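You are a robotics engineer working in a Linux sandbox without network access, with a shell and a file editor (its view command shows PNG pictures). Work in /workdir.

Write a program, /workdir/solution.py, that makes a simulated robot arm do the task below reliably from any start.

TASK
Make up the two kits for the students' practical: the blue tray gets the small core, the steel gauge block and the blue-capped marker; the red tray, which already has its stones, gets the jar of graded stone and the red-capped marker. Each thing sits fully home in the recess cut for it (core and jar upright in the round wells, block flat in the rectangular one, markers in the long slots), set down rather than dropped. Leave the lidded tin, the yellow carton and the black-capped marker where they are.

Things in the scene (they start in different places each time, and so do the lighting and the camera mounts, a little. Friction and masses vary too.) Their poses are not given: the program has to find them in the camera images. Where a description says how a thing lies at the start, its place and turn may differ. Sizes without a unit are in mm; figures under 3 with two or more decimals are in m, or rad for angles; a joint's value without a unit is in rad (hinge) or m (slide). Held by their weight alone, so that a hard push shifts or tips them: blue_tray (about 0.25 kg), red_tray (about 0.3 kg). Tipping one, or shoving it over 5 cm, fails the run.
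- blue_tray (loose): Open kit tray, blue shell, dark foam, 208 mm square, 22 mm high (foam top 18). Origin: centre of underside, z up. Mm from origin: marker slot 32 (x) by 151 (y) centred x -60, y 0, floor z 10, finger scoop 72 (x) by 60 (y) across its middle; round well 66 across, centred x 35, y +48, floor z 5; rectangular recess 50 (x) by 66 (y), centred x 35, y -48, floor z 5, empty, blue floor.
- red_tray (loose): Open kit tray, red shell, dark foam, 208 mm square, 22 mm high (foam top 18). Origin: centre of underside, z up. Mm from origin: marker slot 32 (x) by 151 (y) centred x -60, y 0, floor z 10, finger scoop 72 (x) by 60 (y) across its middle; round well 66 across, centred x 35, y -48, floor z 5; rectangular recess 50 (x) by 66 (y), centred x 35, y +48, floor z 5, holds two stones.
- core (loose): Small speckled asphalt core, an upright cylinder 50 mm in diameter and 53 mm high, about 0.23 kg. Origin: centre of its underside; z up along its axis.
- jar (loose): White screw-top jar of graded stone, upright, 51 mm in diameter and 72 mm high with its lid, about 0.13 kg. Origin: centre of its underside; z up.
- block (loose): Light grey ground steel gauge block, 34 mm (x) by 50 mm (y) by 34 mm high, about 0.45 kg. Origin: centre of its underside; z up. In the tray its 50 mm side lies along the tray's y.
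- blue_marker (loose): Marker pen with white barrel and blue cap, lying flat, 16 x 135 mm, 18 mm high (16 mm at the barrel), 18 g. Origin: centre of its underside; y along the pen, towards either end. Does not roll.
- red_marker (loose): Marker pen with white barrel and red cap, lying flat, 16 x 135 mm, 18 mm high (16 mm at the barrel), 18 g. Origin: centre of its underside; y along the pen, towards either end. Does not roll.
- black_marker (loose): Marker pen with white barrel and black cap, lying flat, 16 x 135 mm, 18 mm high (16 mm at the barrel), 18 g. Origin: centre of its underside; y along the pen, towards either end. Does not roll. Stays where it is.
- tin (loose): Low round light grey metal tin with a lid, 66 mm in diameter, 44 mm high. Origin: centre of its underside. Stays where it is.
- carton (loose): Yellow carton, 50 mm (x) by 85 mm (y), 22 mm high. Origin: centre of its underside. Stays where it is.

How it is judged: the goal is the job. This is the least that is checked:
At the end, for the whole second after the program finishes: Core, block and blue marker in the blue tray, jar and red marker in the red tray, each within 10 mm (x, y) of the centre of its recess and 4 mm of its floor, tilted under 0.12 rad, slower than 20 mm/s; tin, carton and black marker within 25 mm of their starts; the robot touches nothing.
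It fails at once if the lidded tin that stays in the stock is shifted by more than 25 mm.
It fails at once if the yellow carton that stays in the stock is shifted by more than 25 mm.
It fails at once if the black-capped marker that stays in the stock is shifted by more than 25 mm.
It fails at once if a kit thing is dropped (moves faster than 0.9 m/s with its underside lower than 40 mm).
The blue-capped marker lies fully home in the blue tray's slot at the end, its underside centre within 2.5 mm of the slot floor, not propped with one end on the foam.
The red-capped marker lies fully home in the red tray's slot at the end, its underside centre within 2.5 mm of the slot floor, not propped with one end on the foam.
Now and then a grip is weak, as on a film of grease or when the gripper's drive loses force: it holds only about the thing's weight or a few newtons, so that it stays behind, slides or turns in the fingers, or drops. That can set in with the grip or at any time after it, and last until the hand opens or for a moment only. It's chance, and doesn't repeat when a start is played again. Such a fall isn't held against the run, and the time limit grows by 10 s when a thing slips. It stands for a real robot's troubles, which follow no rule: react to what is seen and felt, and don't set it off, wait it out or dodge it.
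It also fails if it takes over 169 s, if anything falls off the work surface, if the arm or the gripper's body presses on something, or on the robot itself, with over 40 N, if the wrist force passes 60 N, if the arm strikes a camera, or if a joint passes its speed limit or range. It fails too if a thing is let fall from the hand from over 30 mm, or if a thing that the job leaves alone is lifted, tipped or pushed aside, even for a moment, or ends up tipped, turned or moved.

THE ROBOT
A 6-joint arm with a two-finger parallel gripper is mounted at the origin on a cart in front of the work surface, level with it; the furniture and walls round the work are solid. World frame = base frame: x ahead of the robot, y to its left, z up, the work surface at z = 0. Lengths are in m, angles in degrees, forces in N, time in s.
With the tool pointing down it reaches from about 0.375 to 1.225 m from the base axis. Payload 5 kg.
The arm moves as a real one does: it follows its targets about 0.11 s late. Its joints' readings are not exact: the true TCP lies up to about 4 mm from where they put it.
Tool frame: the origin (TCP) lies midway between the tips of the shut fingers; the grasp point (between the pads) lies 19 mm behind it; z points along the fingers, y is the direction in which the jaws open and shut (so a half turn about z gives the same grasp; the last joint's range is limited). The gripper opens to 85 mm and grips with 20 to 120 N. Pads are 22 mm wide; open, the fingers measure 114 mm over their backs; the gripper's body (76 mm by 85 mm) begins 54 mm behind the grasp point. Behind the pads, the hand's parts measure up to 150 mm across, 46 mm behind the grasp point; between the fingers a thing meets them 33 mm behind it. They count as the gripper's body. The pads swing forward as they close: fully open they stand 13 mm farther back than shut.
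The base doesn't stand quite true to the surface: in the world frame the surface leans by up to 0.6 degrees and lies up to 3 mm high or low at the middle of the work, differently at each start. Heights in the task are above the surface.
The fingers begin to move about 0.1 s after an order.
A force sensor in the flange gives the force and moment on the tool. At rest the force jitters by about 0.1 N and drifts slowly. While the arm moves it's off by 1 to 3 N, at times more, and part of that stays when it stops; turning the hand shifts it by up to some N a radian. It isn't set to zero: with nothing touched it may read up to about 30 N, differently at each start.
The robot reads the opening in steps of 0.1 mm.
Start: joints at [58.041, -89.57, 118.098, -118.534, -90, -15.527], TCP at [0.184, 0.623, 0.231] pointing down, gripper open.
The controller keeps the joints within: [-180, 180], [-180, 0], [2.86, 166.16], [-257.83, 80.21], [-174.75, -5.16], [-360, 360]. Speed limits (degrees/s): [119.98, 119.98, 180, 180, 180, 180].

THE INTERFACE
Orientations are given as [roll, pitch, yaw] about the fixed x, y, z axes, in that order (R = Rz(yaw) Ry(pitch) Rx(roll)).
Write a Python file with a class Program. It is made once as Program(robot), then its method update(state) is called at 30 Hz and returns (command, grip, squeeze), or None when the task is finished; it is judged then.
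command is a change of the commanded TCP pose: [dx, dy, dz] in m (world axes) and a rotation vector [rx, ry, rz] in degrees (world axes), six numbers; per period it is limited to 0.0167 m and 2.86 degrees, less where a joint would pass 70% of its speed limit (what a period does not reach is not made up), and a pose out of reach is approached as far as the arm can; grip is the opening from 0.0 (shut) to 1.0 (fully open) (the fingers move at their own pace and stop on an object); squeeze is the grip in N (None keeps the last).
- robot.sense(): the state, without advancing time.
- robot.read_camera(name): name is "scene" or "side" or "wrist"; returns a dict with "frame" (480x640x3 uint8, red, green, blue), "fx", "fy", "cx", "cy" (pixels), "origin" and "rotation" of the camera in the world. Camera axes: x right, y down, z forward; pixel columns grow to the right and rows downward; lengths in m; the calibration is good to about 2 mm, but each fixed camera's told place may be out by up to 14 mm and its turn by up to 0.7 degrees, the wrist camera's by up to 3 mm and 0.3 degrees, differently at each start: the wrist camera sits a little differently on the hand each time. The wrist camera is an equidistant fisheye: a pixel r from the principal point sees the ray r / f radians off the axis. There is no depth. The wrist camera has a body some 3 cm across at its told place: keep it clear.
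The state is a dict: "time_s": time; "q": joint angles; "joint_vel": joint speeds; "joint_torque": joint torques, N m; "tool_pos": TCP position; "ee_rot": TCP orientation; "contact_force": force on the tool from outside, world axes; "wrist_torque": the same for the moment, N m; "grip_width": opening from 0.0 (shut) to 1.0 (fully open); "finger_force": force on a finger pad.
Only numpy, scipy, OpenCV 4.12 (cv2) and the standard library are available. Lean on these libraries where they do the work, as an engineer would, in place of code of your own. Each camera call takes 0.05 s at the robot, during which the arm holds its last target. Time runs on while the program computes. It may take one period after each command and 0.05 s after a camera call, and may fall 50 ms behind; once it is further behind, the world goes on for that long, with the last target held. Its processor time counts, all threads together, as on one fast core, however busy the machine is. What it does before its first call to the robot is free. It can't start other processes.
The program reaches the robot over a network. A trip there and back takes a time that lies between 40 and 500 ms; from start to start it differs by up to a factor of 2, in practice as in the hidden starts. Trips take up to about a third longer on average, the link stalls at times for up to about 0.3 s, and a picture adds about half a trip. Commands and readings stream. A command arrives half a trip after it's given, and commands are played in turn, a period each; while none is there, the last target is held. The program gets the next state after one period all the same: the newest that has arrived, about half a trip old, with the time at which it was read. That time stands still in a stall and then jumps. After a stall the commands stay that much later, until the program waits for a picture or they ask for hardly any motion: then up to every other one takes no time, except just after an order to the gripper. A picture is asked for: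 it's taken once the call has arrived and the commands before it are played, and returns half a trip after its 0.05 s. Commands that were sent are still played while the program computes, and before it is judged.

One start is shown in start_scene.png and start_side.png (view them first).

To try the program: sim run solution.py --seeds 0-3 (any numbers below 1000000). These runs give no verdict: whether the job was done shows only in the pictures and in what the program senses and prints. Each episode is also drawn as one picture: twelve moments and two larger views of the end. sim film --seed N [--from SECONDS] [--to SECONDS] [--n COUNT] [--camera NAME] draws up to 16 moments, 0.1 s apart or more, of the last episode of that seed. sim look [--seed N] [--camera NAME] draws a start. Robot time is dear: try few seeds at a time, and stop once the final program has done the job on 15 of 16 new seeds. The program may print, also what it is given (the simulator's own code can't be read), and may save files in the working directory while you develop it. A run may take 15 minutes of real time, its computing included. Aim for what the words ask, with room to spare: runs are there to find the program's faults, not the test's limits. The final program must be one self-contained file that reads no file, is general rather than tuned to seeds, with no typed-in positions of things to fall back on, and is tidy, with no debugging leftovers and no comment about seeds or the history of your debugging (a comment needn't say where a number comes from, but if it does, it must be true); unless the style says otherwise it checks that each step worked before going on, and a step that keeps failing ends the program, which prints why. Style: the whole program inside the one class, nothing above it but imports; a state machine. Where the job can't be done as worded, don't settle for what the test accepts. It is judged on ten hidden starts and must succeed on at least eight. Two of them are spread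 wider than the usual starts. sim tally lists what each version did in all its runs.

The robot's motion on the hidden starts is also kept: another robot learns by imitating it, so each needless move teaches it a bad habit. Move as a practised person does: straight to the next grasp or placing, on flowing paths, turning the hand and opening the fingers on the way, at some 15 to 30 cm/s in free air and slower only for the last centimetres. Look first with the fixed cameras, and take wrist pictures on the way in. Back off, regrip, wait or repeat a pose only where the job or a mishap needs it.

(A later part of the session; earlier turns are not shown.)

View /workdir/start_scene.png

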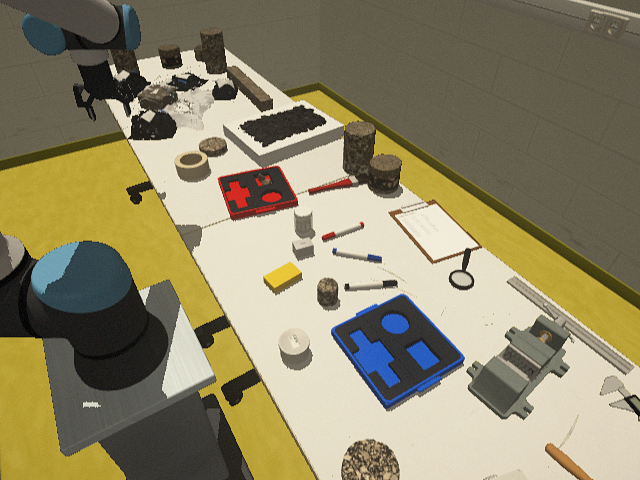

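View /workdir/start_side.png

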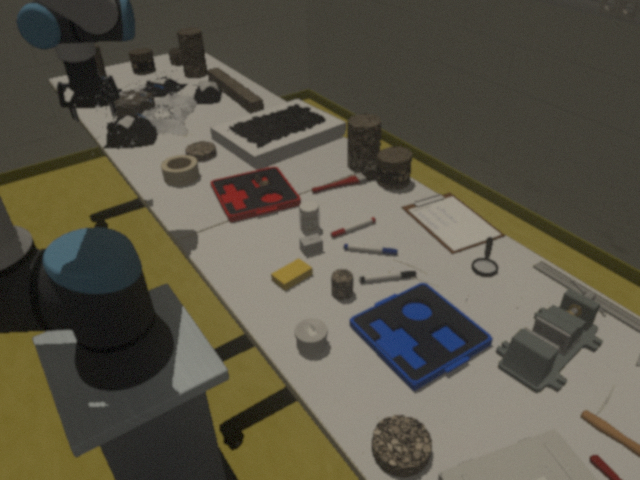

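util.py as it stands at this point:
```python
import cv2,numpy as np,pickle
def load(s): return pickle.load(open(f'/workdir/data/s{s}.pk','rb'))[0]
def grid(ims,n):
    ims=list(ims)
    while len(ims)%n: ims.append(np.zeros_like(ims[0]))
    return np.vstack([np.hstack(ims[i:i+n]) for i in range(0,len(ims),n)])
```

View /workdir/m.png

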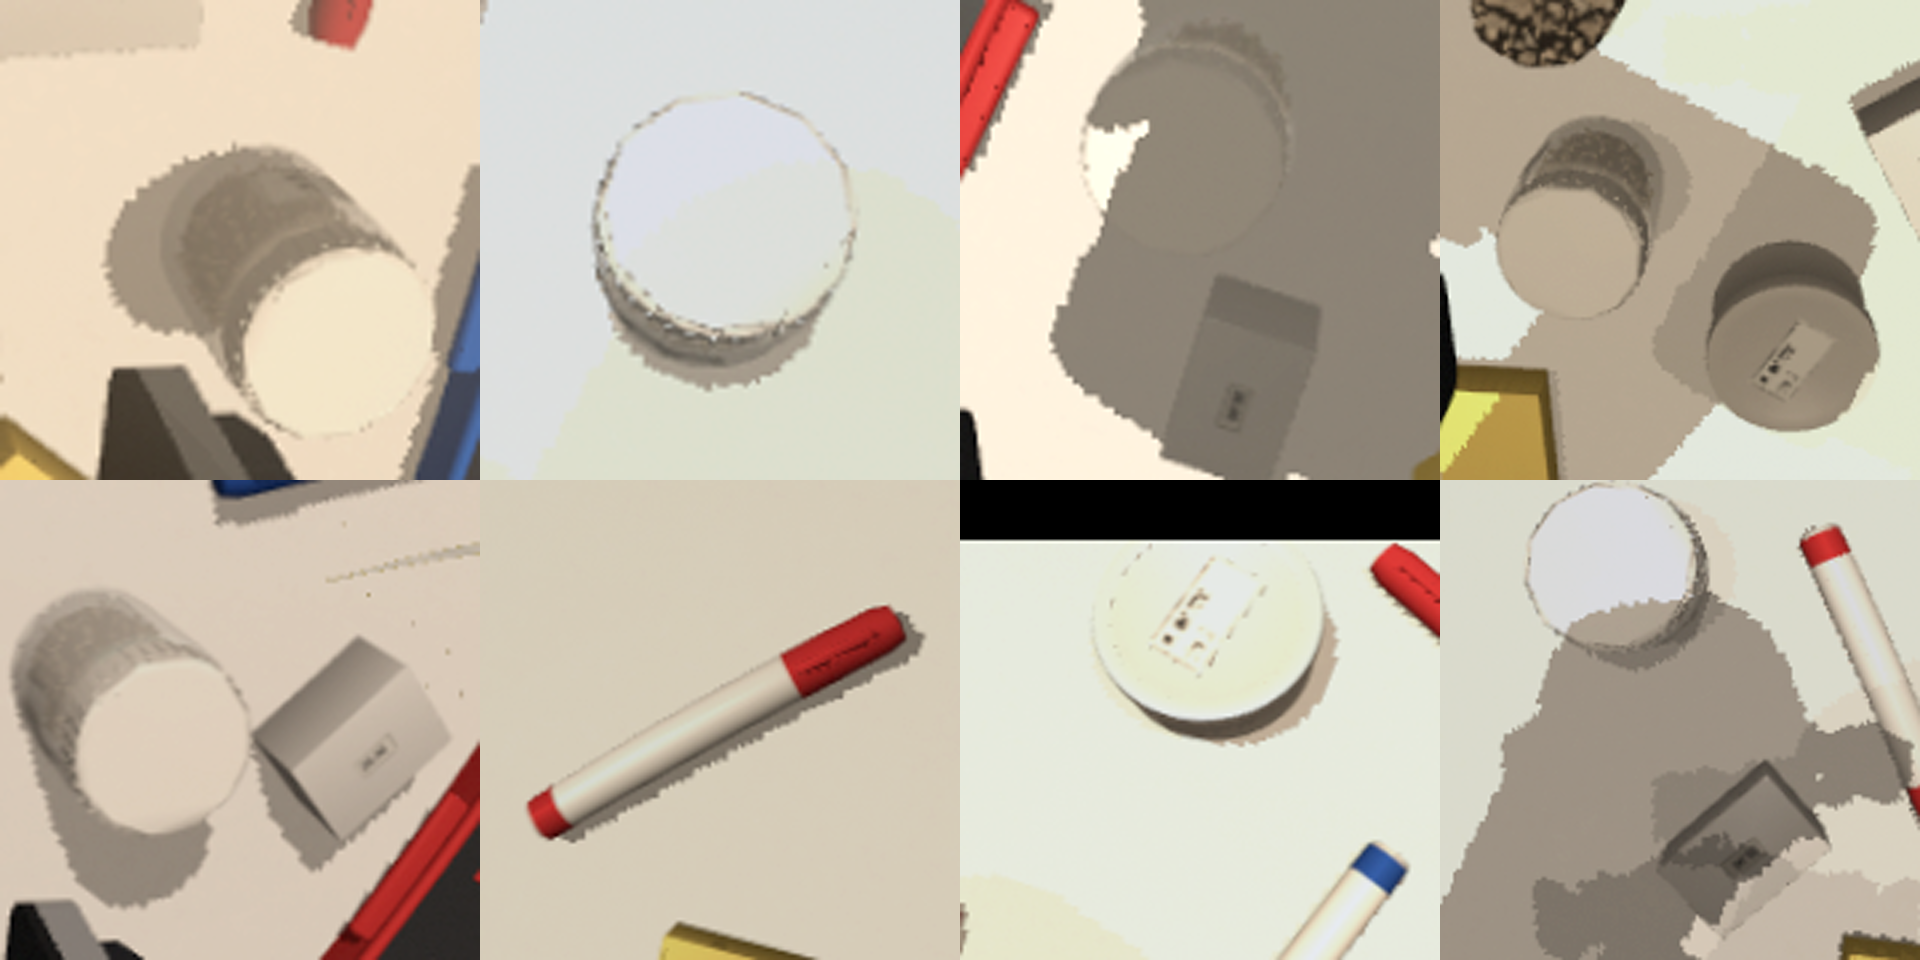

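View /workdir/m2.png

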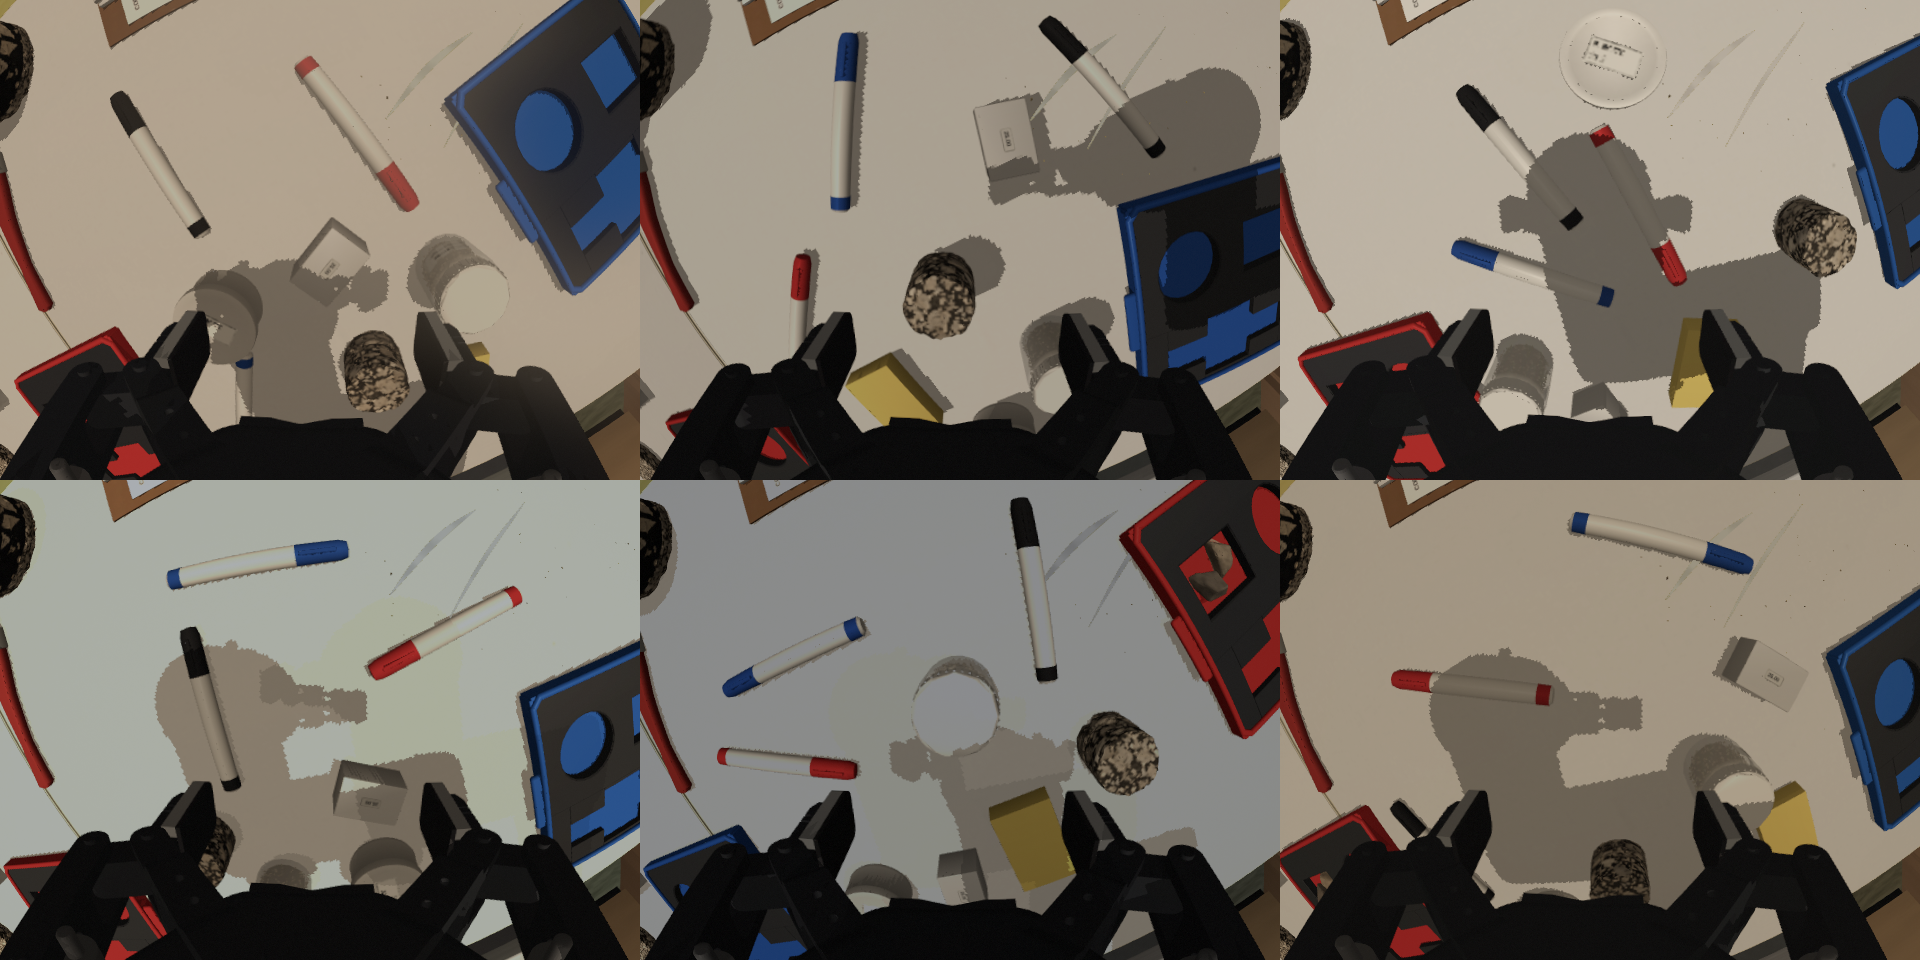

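```bash
cd /workdir; cat > vis.py <<'E'
import itertools
from types import SimpleNamespace

import cv2
import numpy as np
from scipy.spatial.transform import Rotation


class Program:
    # Layout of the filter's state: per camera (shift, turn, focal scale), the bench plane,
    # the arm's position error at the latest wrist picture, then (shift, turn) per thing.
    CAMERAS = {"scene": np.arange(0, 7), "side": np.arange(7, 14), "wrist": np.arange(14, 21)}
    PLANE = np.arange(21, 24)
    ARM = np.arange(24, 27)
    BENCH = (0.33, 0.85, -0.50, 0.50)        # searched part of the bench: x range, y range
    FOAM = 0.018

    def __init__(self, robot):
        self.robot = robot
        self.things = self.make_things()
        sigma = np.r_[[.008] * 3, [.007] * 3, .004, [.008] * 3, [.007] * 3, .004,
                      [.002] * 3, [.003] * 3, .003, .003, .008, .008, [.001] * 3,
                      np.ones(6 * len(self.things))]
        self.x = np.zeros(len(sigma))
        self.cov = np.diag(sigma ** 2)

    # ------------------------------------------------------------------ models

    def make_things(self):
        """Each thing is a list of convex parts (vertex clouds) whose outlines show in a picture."""
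        turn = np.linspace(0, 2 * np.pi, 32, endpoint=False)

        def ring(r, z):
            return np.c_[r * np.cos(turn), r * np.sin(turn), np.full(32, z)]

        def box(x, y, *heights):
            return np.array(list(itertools.product((-x / 2, x / 2), (-y / 2, y / 2), heights)))

        def rod(*sections):
            return np.vstack([ring(r, y)[:, [0, 2, 1]] + (0, 0, .008) for r, y in sections])

        def thing(shape, colour, size, parts):
            return SimpleNamespace(shape=shape, colour=colour, size=np.array(size), parts=parts,
                                   hull=np.vstack(parts), base=np.eye(4), known=False, held=False)

        def tray(colour, side):
            t = thing("tray", colour, (.208, .208, .022), [box(.208, .208, 0, .022)])
            t.recesses = {"slot": np.array([-.060, 0, .010]), "well": np.array([.035, side * .048, .005]),
                          "rectangle": np.array([.035, -side * .048, .005])}
            t.rims = self.recess_rims(t.recesses)
            return t

        pen = [rod((.0085, .0295), (.0085, .060), (.0065, .0675)), rod((.0078, -.0585), (.0075, -.0675))]
        things = {
            "blue_tray": tray("blue", 1),
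            "red_tray": tray("red", -1),
            "carton": thing("box", "yellow", (.050, .085, .022), [box(.050, .085, 0, .022)]),
            "blue_marker": thing("pen", "blue", (.016, .135, .018), pen),
            "red_marker": thing("pen", "red", (.016, .135, .018), pen),
            "core": thing("can", "dark", (.050, .050, .053), [np.vstack([ring(.025, 0), ring(.025, .053)])]),
            "black_marker": thing("pen", "dark", (.016, .135, .018), pen),
            "tin": thing("can", None, (.066, .066, .044),
                         [np.vstack([ring(.032, 0), ring(.033, .043)]), ring(.0325, .044)]),
            "jar": thing("can", None, (.051, .051, .072),
                         [np.vstack([ring(.0245, 0), ring(.0255, .004), ring(.0255, .052), ring(.0235, .072)]),
                          ring(.023, .072)]),
            "block": thing("box", None, (.034, .050, .034), [box(.034, .050, 0, .034), box(.034, .050, .034)]),
        }
        for i, (name, t) in enumerate(things.items()):
            t.name, t.index = name, self.ARM[-1] + 1 + 6 * i + np.arange(6)
        return things

    @staticmethod
    def recess_rims(recesses):
        """Points on the floor edges of a tray's recesses, with their outward normals."""
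        points, normals = [], []

        def add(recess, offsets, outward):
            points.append(recesses[recess] + np.c_[offsets, np.zeros(len(offsets))])
            normals.append(np.broadcast_to(outward, (len(offsets), 2)))

        turn = np.linspace(0, 2 * np.pi, 16, endpoint=False)
        circle = np.c_[np.cos(turn), np.sin(turn)]
        add("well", .033 * circle, circle)
        for s in (-1, 1):
            add("rectangle", [(s * .025, y) for y in (-.02, 0, .02)], (s, 0))
            add("rectangle", [(x, s * .033) for x in (-.012, 0, .012)], (0, s))
            add("slot", [(s * .016, y) for y in (-.063, -.045, .045, .063)], (s, 0))
            add("slot", [(s * .036, y) for y in (-.018, 0, .018)], (s, 0))
            add("slot", [(x, s * .0755) for x in (-.006, .006)], (0, s))
            add("slot", [(x, s * .030) for x in (-.026, .026)], (0, s))
        return np.vstack(points), np.vstack(normals)

    def outline(self, thing, eye):
        """Edge points seen from `eye`, and a neighbour of each along its edge (thing's frame)."""
        ahead = thing.hull.mean(0) - eye
        ahead /= np.linalg.norm(ahead)
        right = np.array([1., 0, 0]) - ahead[0] * ahead + (0, 1e-6, 0)
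        right /= np.linalg.norm(right)
        axes = np.array([right, np.cross(ahead, right), ahead])
        points, tangents = [], []
        for part, count in zip(thing.parts, (14, 8) if thing.shape == "pen" else (28, 20)):
            rays = (part - eye) @ axes.T
            flat = rays[:, :2] / rays[:, 2:]
            loop = cv2.convexHull(flat.astype(np.float32), returnPoints=False)[:, 0]
            loop = np.r_[loop, loop[0]]
            run = np.r_[0, np.cumsum(np.linalg.norm(np.diff(flat[loop], axis=0), axis=1))]
            at = (np.arange(count) + .5) / count * run[-1]
            side = np.searchsorted(run, at) - 1
            edge = np.diff(part[loop], axis=0)[side]
            points.append(part[loop[side]] + edge * ((at - run[side]) / np.diff(run)[side])[:, None])
            tangents.append(edge / np.linalg.norm(edge, axis=1, keepdims=True))
        if thing.shape == "tray":
            rim, outward = thing.rims
            rim = rim.copy()
            rim[((eye - rim)[:, :2] * outward).sum(1) > 0, 2] = self.FOAM   # near walls hide the floor's edge
            points.append(rim)
            tangents.append(np.c_[outward[:, 1], -outward[:, 0], np.zeros(len(rim))])
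        points = np.vstack(points)
        return points, points + .001 * np.vstack(tangents)

    # ---------------------------------------------------------------- geometry

    @staticmethod
    def rodrigues(vector):
        return cv2.Rodrigues(np.asarray(vector, float))[0]

    @staticmethod
    def wrap(angle, period=2 * np.pi):
        return (angle + period / 2) % period - period / 2

    def bench_z(self, points, x=None):
        a, b, c = (self.x if x is None else x)[self.PLANE]
        return a + b * (points[..., 0] - .55) + c * points[..., 1]

    def pose(self, thing, x=None):
        """Rotation and position of a thing, its height counted from the bench."""
        change = (self.x if x is None else x)[thing.index]
        return self.rodrigues(change[3:]) @ thing.base[:3, :3], thing.base[:3, 3] + change[:3]

    def set_pose(self, thing, rotation, position, sigma):
        """Forget what the filter knew of a thing and start again from the given pose."""
        thing.base[:3, :3], thing.base[:3, 3], thing.known = rotation, position, True
        self.restart(thing.index, sigma)

    def restart(self, index, sigma):
        self.x[index] = self.cov[index] = self.cov[:, index] = 0
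        self.cov[index, index] = np.square(sigma)

    def camera(self, view, x=None):
        x = self.x if x is None else x
        error = x[self.CAMERAS[view.name]]
        origin = view.origin + view.rotation @ error[:3] + (x[self.ARM] if view.name == "wrist" else 0)
        return view.rotation @ self.rodrigues(error[3:6]), origin, view.focal * (1 + error[6])

    def project(self, view, points, x=None):
        """Pixels of points whose heights are counted from the bench."""
        rotation, origin, focal = self.camera(view, x)
        rays = points - origin
        rays[..., 2] += self.bench_z(points, x)
        rays = rays @ rotation
        if view.name == "wrist":
            off_axis = np.sqrt(rays[..., 0] ** 2 + rays[..., 1] ** 2) + 1e-9
            scale = np.arctan2(off_axis, rays[..., 2]) / off_axis
        else:
            scale = 1 / rays[..., 2]
        return rays[..., :2] * (focal * scale)[..., None] + view.centre

    def edge_pixels(self, view, points, neighbours):
        """Pixels of edge points and the outward normals there."""
        pixels = self.project(view, points)
        along = self.project(view, neighbours) - pixels
        along /= np.sqrt(along[..., :1] ** 2 + along[..., 1:] ** 2) + 1e-12
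        return pixels, along[..., ::-1] * (1, -1)

    # ---------------------------------------------------------------- pictures

    def prepare(self, name, shot):
        """A view: the camera's pose and the picture as white-balanced colour and edge maps."""
        view = SimpleNamespace(
            name=name, focal=shot["fx"], centre=np.array([shot["cx"], shot["cy"]]), maps={},
            origin=np.array(shot["origin"]), blind=np.zeros((480, 640), np.uint8),
            rotation=Rotation.from_euler("xyz", shot["rotation"], degrees=True).as_matrix())
        sample = shot["frame"][::8, ::8].reshape(-1, 3).astype(np.float32)
        pale = sample.min(1)
        white = np.median(sample[pale >= np.percentile(pale, 75)], axis=0)
        image = cv2.GaussianBlur(shot["frame"].astype(np.float32), (5, 5), .7)
        r, g, b = (plane / level for plane, level in zip(cv2.split(image), white))

        def ramp(value, low, high):
            return np.clip((value - low) / (high - low), 0, 1)

        grey = np.log(r + g + b + .15)
        view.maps["red"] = ramp((r - np.maximum(g, b)) / (r + .08), .1, .45)
        view.maps["blue"] = ramp((b - r) / (b + .08), .1, .45)
        view.maps["yellow"] = ramp((np.minimum(r, g) - b) / (g + .08), .1, .45)
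        view.maps["dark"] = ramp(cv2.morphologyEx(np.maximum(np.maximum(r, g), b), cv2.MORPH_OPEN,
                                                  np.ones((5, 5) if name == "wrist" else (3, 3))), .62, .25)
        view.maps[None] = grey
        gx, gy = cv2.Sobel(grey, -1, 1, 0, scale=1 / 8), cv2.Sobel(grey, -1, 0, 1, scale=1 / 8)
        blur = 1.5 if name == "wrist" else .6
        xx, xy, yy = (cv2.GaussianBlur(m, (0, 0), blur) for m in (gx * gx, gx * gy, gy * gy))
        power = xx + yy + (.004 if name == "wrist" else .015) ** 2
        view.grain = ((xx - yy) / power, 2 * xy / power)
        view.maps["edge"] = cv2.dilate((xx + yy) / power, np.ones((7, 7)))
        return view

    @staticmethod
    def sample(image, pixels, border=0):
        flat = pixels.reshape(-1, pixels.shape[-2], 2).astype(np.float32)
        mode = cv2.INTER_NEAREST if image.dtype == np.uint8 else cv2.INTER_LINEAR
        return cv2.remap(image, flat, None, mode, borderValue=border).reshape(pixels.shape[:-1])

    def hidden(self, view, thing):
        """Mask of the pixels where the hand or a taller thing covers `thing`."""
        mask = view.blind.copy()
        rotation, position = self.pose(thing)
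        top = (thing.hull @ rotation[2]).max() + position[2] if thing.known else 1.
        for other in self.things.values():
            if other.known and other is not thing and other.shape != "tray":
                rotation, position = self.pose(other)
                points = other.hull @ rotation.T + position
                if points[:, 2].max() > top + .002:
                    hull = cv2.convexHull(self.project(view, points).astype(np.int32))
                    cv2.fillConvexPoly(mask, hull, 1)
                    cv2.polylines(mask, [hull], True, 1, 5)
        return mask

    def match(self, view, thing, rotation, positions, mask):
        """How well the thing's outline fits the picture at each position (0 to 1), and the share in view."""
        eye = (view.origin - positions.mean(0)) @ rotation
        points, neighbours = (p @ rotation.T + positions[:, None] for p in self.outline(thing, eye))
        pixels, normals = self.edge_pixels(view, points, neighbours)
        if thing.colour:
            reach = .003 * view.focal / np.linalg.norm(eye) + .5
            image = view.maps[thing.colour]
            fit = self.sample(image, pixels - reach * normals) - self.sample(image, pixels + reach * normals)
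        else:
            nx, ny = normals[..., 0], normals[..., 1]
            fit = (self.sample(view.grain[0], pixels) * (nx * nx - ny * ny)
                   + self.sample(view.grain[1], pixels) * 2 * nx * ny)
        seen = self.sample(mask, pixels, 1) == 0
        share = seen.mean(1)
        return (fit * seen).mean(1) / np.maximum(share, .6), share

    def polish(self, views, thing, rotation, position, radius, swing, step, masks):
        """Best (score, rotation, position) on a small grid of shifts and turns about a guess."""
        line = np.linspace(-radius, radius, 2 * int(np.ceil(radius / step)) + 1)
        positions = position + np.array(list(itertools.product(line, line, [0])))
        round_thing = thing.shape == "can" and rotation[2, 2] > .9
        turns = 0 if round_thing else int(round(swing * thing.size.max() / 2 / step))
        best = (-1., rotation, position)
        for turn in np.linspace(-swing, swing, 2 * turns + 1) if turns else [0]:
            turned = self.rodrigues((0, 0, turn)) @ rotation
            score = np.mean([self.match(v, thing, turned, positions, m)[0] for v, m in zip(views, masks)], axis=0)
            if score.max() > best[0]:
                best = (score.max(), turned, positions[score.argmax()])
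        return best

    def clearance(self, points, other):
        """Horizontal distance from points to another thing's footprint (negative inside)."""
        rotation, position = self.pose(other)
        if other.shape == "can" and rotation[2, 2] > .9:
            return np.linalg.norm(points[..., :2] - position[:2], axis=-1) - other.size[0] / 2
        centre, (w, h), angle = cv2.minAreaRect((other.hull @ rotation.T + position)[:, :2].astype(np.float32) * 1e3)
        axes = self.rodrigues((0, 0, np.radians(angle)))[:2, :2]
        over = np.abs((points[..., :2] - np.array(centre) / 1e3) @ axes) - np.array([w, h]) / 2e3
        return np.linalg.norm(np.maximum(over, 0), axis=-1) + np.minimum(over.max(-1), 0)

    def search(self, views, thing, area):
        """The best few places for a thing in an area of the bench, as (score, rotation, position)."""
        view = views[0]
        step = .008 if thing.shape == "tray" else .004
        anchor = thing.recesses["well"] if thing.shape == "tray" else thing.parts[0].mean(0)
        spots = np.stack(np.meshgrid(np.arange(*area[:2], step), np.arange(*area[2:], step), anchor[2]), -1)[:, :, 0]
        likely = self.sample(view.maps[thing.colour or "edge"], self.project(view, spots)) > .5
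        spots = spots[likely]
        for other in self.things.values():
            if other.known and other is not thing:
                spots = spots[self.clearance(spots, other) > min(thing.size[0] / 2 - .008, .02)]
        if not len(spots):
            return []
        span = {"can": 1e-3, "box": np.pi}.get(thing.shape, 2 * np.pi)
        pitch = {"box": np.pi / 10, "pen": np.pi / 36}.get(thing.shape, np.pi / 24)
        masks = [self.hidden(v, thing) for v in views]
        rotations = [self.rodrigues((0, 0, yaw)) for yaw in np.arange(0, span, pitch)]
        scores = np.array([self.match(view, thing, r, spots - r @ anchor, masks[0])[0] for r in rotations])
        found = []
        for _ in range(1 if thing.shape == "tray" else 3):
            i, j = np.unravel_index(scores.argmax(), scores.shape)
            found.append(self.polish(views, thing, rotations[i], spots[j] - rotations[i] @ anchor,
                                     step, pitch * .7, step / 2.5, masks))
            scores[:, np.linalg.norm(spots - spots[j], axis=1) < .02] = -1
        return sorted(found, key=lambda f: -f[0])

    def edge_offsets(self, view, thing, pixels, normals, reach):
        """Distance along each normal to the nearest clear edge, and how clear it is (0 to 1)."""
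        offsets = np.arange(-reach - 1.5, reach + 1.6, .5)
        profile = self.sample(view.maps[thing.colour], pixels[:, None] + normals[:, None] * offsets[:, None])
        slope = (profile[:, :-4] - profile[:, 4:]) / 2
        slope = np.maximum(slope, 0) if thing.colour else np.abs(slope)
        offsets = offsets[2:-2]
        clear = slope / (slope + (.15 if thing.colour else .01))
        peak = (slope[:, 1:-1] >= slope[:, :-2]) & (slope[:, 1:-1] > slope[:, 2:])
        merit = peak * clear[:, 1:-1] * np.exp(-.5 * (offsets[1:-1] / reach) ** 2)
        row, k = np.arange(len(pixels)), merit.argmax(1) + 1
        left, middle, right = slope[row, k - 1], slope[row, k], slope[row, k + 1]
        fraction = np.clip(.5 * (left - right) / np.minimum(left - 2 * middle + right, -1e-9), -.5, .5)
        return offsets[k] + .5 * fraction, clear[row, k] * (merit.max(1) > .15)

    def track(self, view, thing):
        """Find a known thing near its expected place and update the filter with its edges."""
        index = np.r_[thing.index, self.CAMERAS[view.name], self.PLANE, self.ARM]
        rotation, position = self.pose(thing)
        mask = self.hidden(view, thing)
        if self.match(view, thing, rotation, position[None], mask)[1][0] < (.25 if thing.shape == "tray" else .6):
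            return None
        points, neighbours = self.outline(thing, (view.origin - position) @ rotation)

        def predict(x, local=points):
            r, p = self.pose(thing, x)
            return self.project(view, local @ r.T + p, x)

        pixels = predict(self.x)
        along = predict(self.x, neighbours) - pixels
        normals = along[:, ::-1] * (1, -1) / (np.linalg.norm(along, axis=1, keepdims=True) + 1e-12)
        nudges = np.eye(len(self.x))[index] * 1e-5
        jacobian = np.stack([((predict(self.x + d) - pixels) * normals).sum(1) for d in nudges], 1) / 1e-5
        prior = self.cov[np.ix_(index, index)]
        spread = np.sqrt(((jacobian @ prior) * jacobian).sum(1).max())
        pixel_size = np.linalg.norm(view.origin - position) / view.focal
        radius = np.clip(3 * spread * pixel_size, .003, .04)
        swing = np.clip(3 * np.sqrt(prior[5, 5]), 0, .3)
        score = None
        while score is None or radius > .001:
            step = max(radius / (5 if thing.colour else 8), .001)
            score, rotation, position = self.polish([view], thing, rotation, position, radius, swing, step, [mask])
            radius, swing = (step, min(swing, 2 * step / thing.size.max())) if step > .002 else (0, 0)
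        if score < (.4 if thing.colour else .25):
            return 0.
        guess = self.project(view, points @ rotation.T + position)
        for reach in (4, 2.5):
            offset, clear = self.edge_offsets(view, thing, guess, normals, reach)
            clear *= self.sample(mask, guess, 1) == 0
            residual = ((guess - pixels) * normals).sum(1) + offset
            for _ in range(3):
                weight = clear / (1 + (offset / (.4 * reach)) ** 2) ** 2 / (1.2 if thing.colour else 1.8) ** 2
                info = jacobian.T @ (weight[:, None] * jacobian)
                gain = np.linalg.inv(np.eye(len(index)) + info @ prior)
                pull = gain @ jacobian.T @ (weight * residual)
                offset = residual - jacobian @ prior @ pull
            x = self.x + self.cov[:, index] @ pull
            guess = predict(x)
            residual = None
        self.x = x
        self.cov = self.cov - self.cov[:, index] @ gain @ info @ self.cov[index]
        self.cov = (self.cov + self.cov.T) / 2
        self.dbg = (np.sqrt(np.sum(clear*offset**2)/clear.sum()), pull @ prior @ pull, guess, normals, offset, clear)
        return score

    def survey(self, views):
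        """Look for every thing not yet known in the fixed cameras' pictures."""
        flat = (.01, .01, .0002, .001, .001, .1)
        for thing in self.things.values():
            if thing.known:
                continue
            found = self.search(views[:1] if thing.shape == "tray" else views, thing, self.BENCH)
            self.found[thing.name] = found
            if found and found[0][0] > .3:
                self.set_pose(thing, *found[0][1:], flat)
                for view in views:
                    self.track(view, thing)
E
cat > t1.py <<'E'
import sys,time
from util import *
from vis import Program
cv2.setNumThreads(1)
def draw(P,v,f,box,k):
    x0,y0,x1,y1=box
    im=cv2.resize(f[y0:y1,x0:x1,::-1],None,fx=k,fy=k,interpolation=cv2.INTER_CUBIC)
    for t in P.things.values():
        if not t.known: continue
        r,p=P.pose(t); a,b=P.outline(t,(v.origin-p)@r)
        px,n=P.edge_pixels(v,a@r.T+p,b@r.T+p)
        col={'jar':(255,0,255),'tin':(255,255,0),'block':(0,128,255)}.get(t.name,(0,255,0))
        for q in px: cv2.circle(im,tuple(np.round((q-(x0,y0)+.5)*k-.5).astype(int).tolist()),1,col,-1)
    return im
if __name__=='__main__':
  A=[];B=[]
  for s in range(16):
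    D=load(s); P=Program(None); P.found={}
    t=time.process_time()
    vs=[P.prepare(n,c) for n,c,*_ in D[:2]]
    P.survey(vs)
    print(s,round(time.process_time()-t,2),' '.join(f"{k[:7]}:{'/'.join('%.2f'%f[0] for f in v[:2])}" for k,v in P.found.items()))
    A.append(draw(P,vs[0],D[0][1]['frame'],(190,140,510,400),1.5))
  cv2.imwrite('m.png',grid(A,4))
E
OMP_NUM_THREADS=1 OPENBLAS_NUM_THREADS=1 python3 t1.py
```

View /workdir/m.png

```text
0 3.47 blue_tr:0.68 red_tra:0.79 carton:0.71/0.41 blue_ma:0.62/0.52 red_mar:0.74/0.71 core:0.50/0.33 black_m:0.69/0.53 tin:0.55/0.44 jar:0.82/0.47 block:0.77/0.46
1 4.0 blue_tr:0.84 red_tra:0.77 carton:0.91/0.46 blue_ma:0.76/0.68 red_mar:0.78/0.64 core:0.53/0.33 black_m:0.64/0.54 tin:0.65/0.50 jar:0.69/0.39 block:0.53/0.51
2 4.6 blue_tr:0.85 red_tra:0.75 carton:0.84/0.49 blue_ma:0.79/0.72 red_mar:0.85/0.67 core:0.50/0.39 black_m:0.62/0.60 tin:0.64/0.58 jar:0.56/0.48 block:0.65/0.52
3 4.08 blue_tr:0.81 red_tra:0.77 carton:0.84/0.44 blue_ma:0.72/0.67 red_mar:0.80/0.65 core:0.56/0.36 black_m:0.63/0.57 tin:0.74/0.42 jar:0.86/0.37 block:0.75/0.48
4 3.87 blue_tr:0.86 red_tra:0.79 carton:0.82/0.45 blue_ma:0.71/0.66 red_mar:0.75/0.69 core:0.41/0.35 black_m:0.58/0.49 tin:0.46/0.38 jar:0.55/0.35 block:0.64/0.49
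5 3.69 blue_tr:0.87 red_tra:0.72 carton:0.37/0.28 blue_ma:0.67/0.65 red_mar:0.82/0.74 core:0.51/0.35 black_m:0.73/0.60 tin:0.62/0.53 jar:0.53/0.42 block:0.64/0.48
6 3.12 blue_tr:0.81 red_tra:0.77 carton:0.88/0.48 blue_ma:0.56/0.53 red_mar:0.73/0.70 core:0.47/0.35 black_m:0.66/0.48 tin:0.61/0.55 jar:0.59/0.37 block:0.66/0.48
7 3.46 blue_tr:0.80 red_tra:0.68 carton:0.80/0.42 blue_ma:0.71/0.71 red_mar:0.69/0.63 core:0.49/0.32 black_m:0.57/0.52 tin:0.66/0.56 jar:0.72/0.37 block:0.65/0.58
8 3.79 blue_tr:0.85 red_tra:0.76 carton:0.83/0.45 blue_ma:0.71/0.70 red_mar:0.71/0.64 core:0.34/0.32 black_m:0.60/0.41 tin:0.59/0.56 jar:0.83/0.48 block:0.64/0.61
9 3.89 blue_tr:0.77 red_tra:0.81 carton:0.69/0.33 blue_ma:0.68/0.51 red_mar:0.74/0.68 core:0.51/0.35 black_m:0.58/0.46 tin:0.62/0.44 jar:0.62/0.41 block:0.65/0.50
10 3.92 blue_tr:0.83 red_tra:0.74 carton:0.68/0.35 blue_ma:0.65/0.65 red_mar:0.60/0.60 core:0.27/0.19 black_m:0.41/0.36 tin:0.66/0.63 jar:0.66/0.39 block:0.75/0.45
11 4.76 blue_tr:0.81 red_tra:0.83 carton:0.86/0.47 blue_ma:0.68/0.54 red_mar:0.77/0.64 core:0.43/0.30 black_m:0.60/0.55 tin:0.61/0.52 jar:0.71/0.45 block:0.65/0.55
12 4.25 blue_tr:0.68 red_tra:0.82 carton:0.84/0.59 blue_ma:0.68/0.53 red_mar:0.69/0.67 core:0.50/0.36 black_m:0.61/0.47 tin:0.71/0.53 jar:0.83/0.31 block:0.76/0.50
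13 3.45 blue_tr:0.79 red_tra:0.74 carton:0.92/0.47 blue_ma:0.73/0.69 red_mar:0.84/0.63 core:0.58/0.38 black_m:0.61/0.55 tin:0.73/0.44 jar:0.86/0.34 block:0.80/0.49
14 3.71 blue_tr:0.81 red_tra:0.78 carton:0.82/0.42 blue_ma:0.69/0.63 red_mar:0.69/0.61 core:0.39/0.30 black_m:0.54/0.41 tin:0.68/0.56 jar:0.57/0.45 block:0.74/0.44
15 3.55 blue_tr:0.73 red_tra:0.81 carton:0.91/0.48 blue_ma:0.59/0.50 red_mar:0.77/0.74 core:0.52/0.39 black_m:0.62/0.55 tin:0.53/0.48 jar:0.61/0.40 block:0.46/0.46
```

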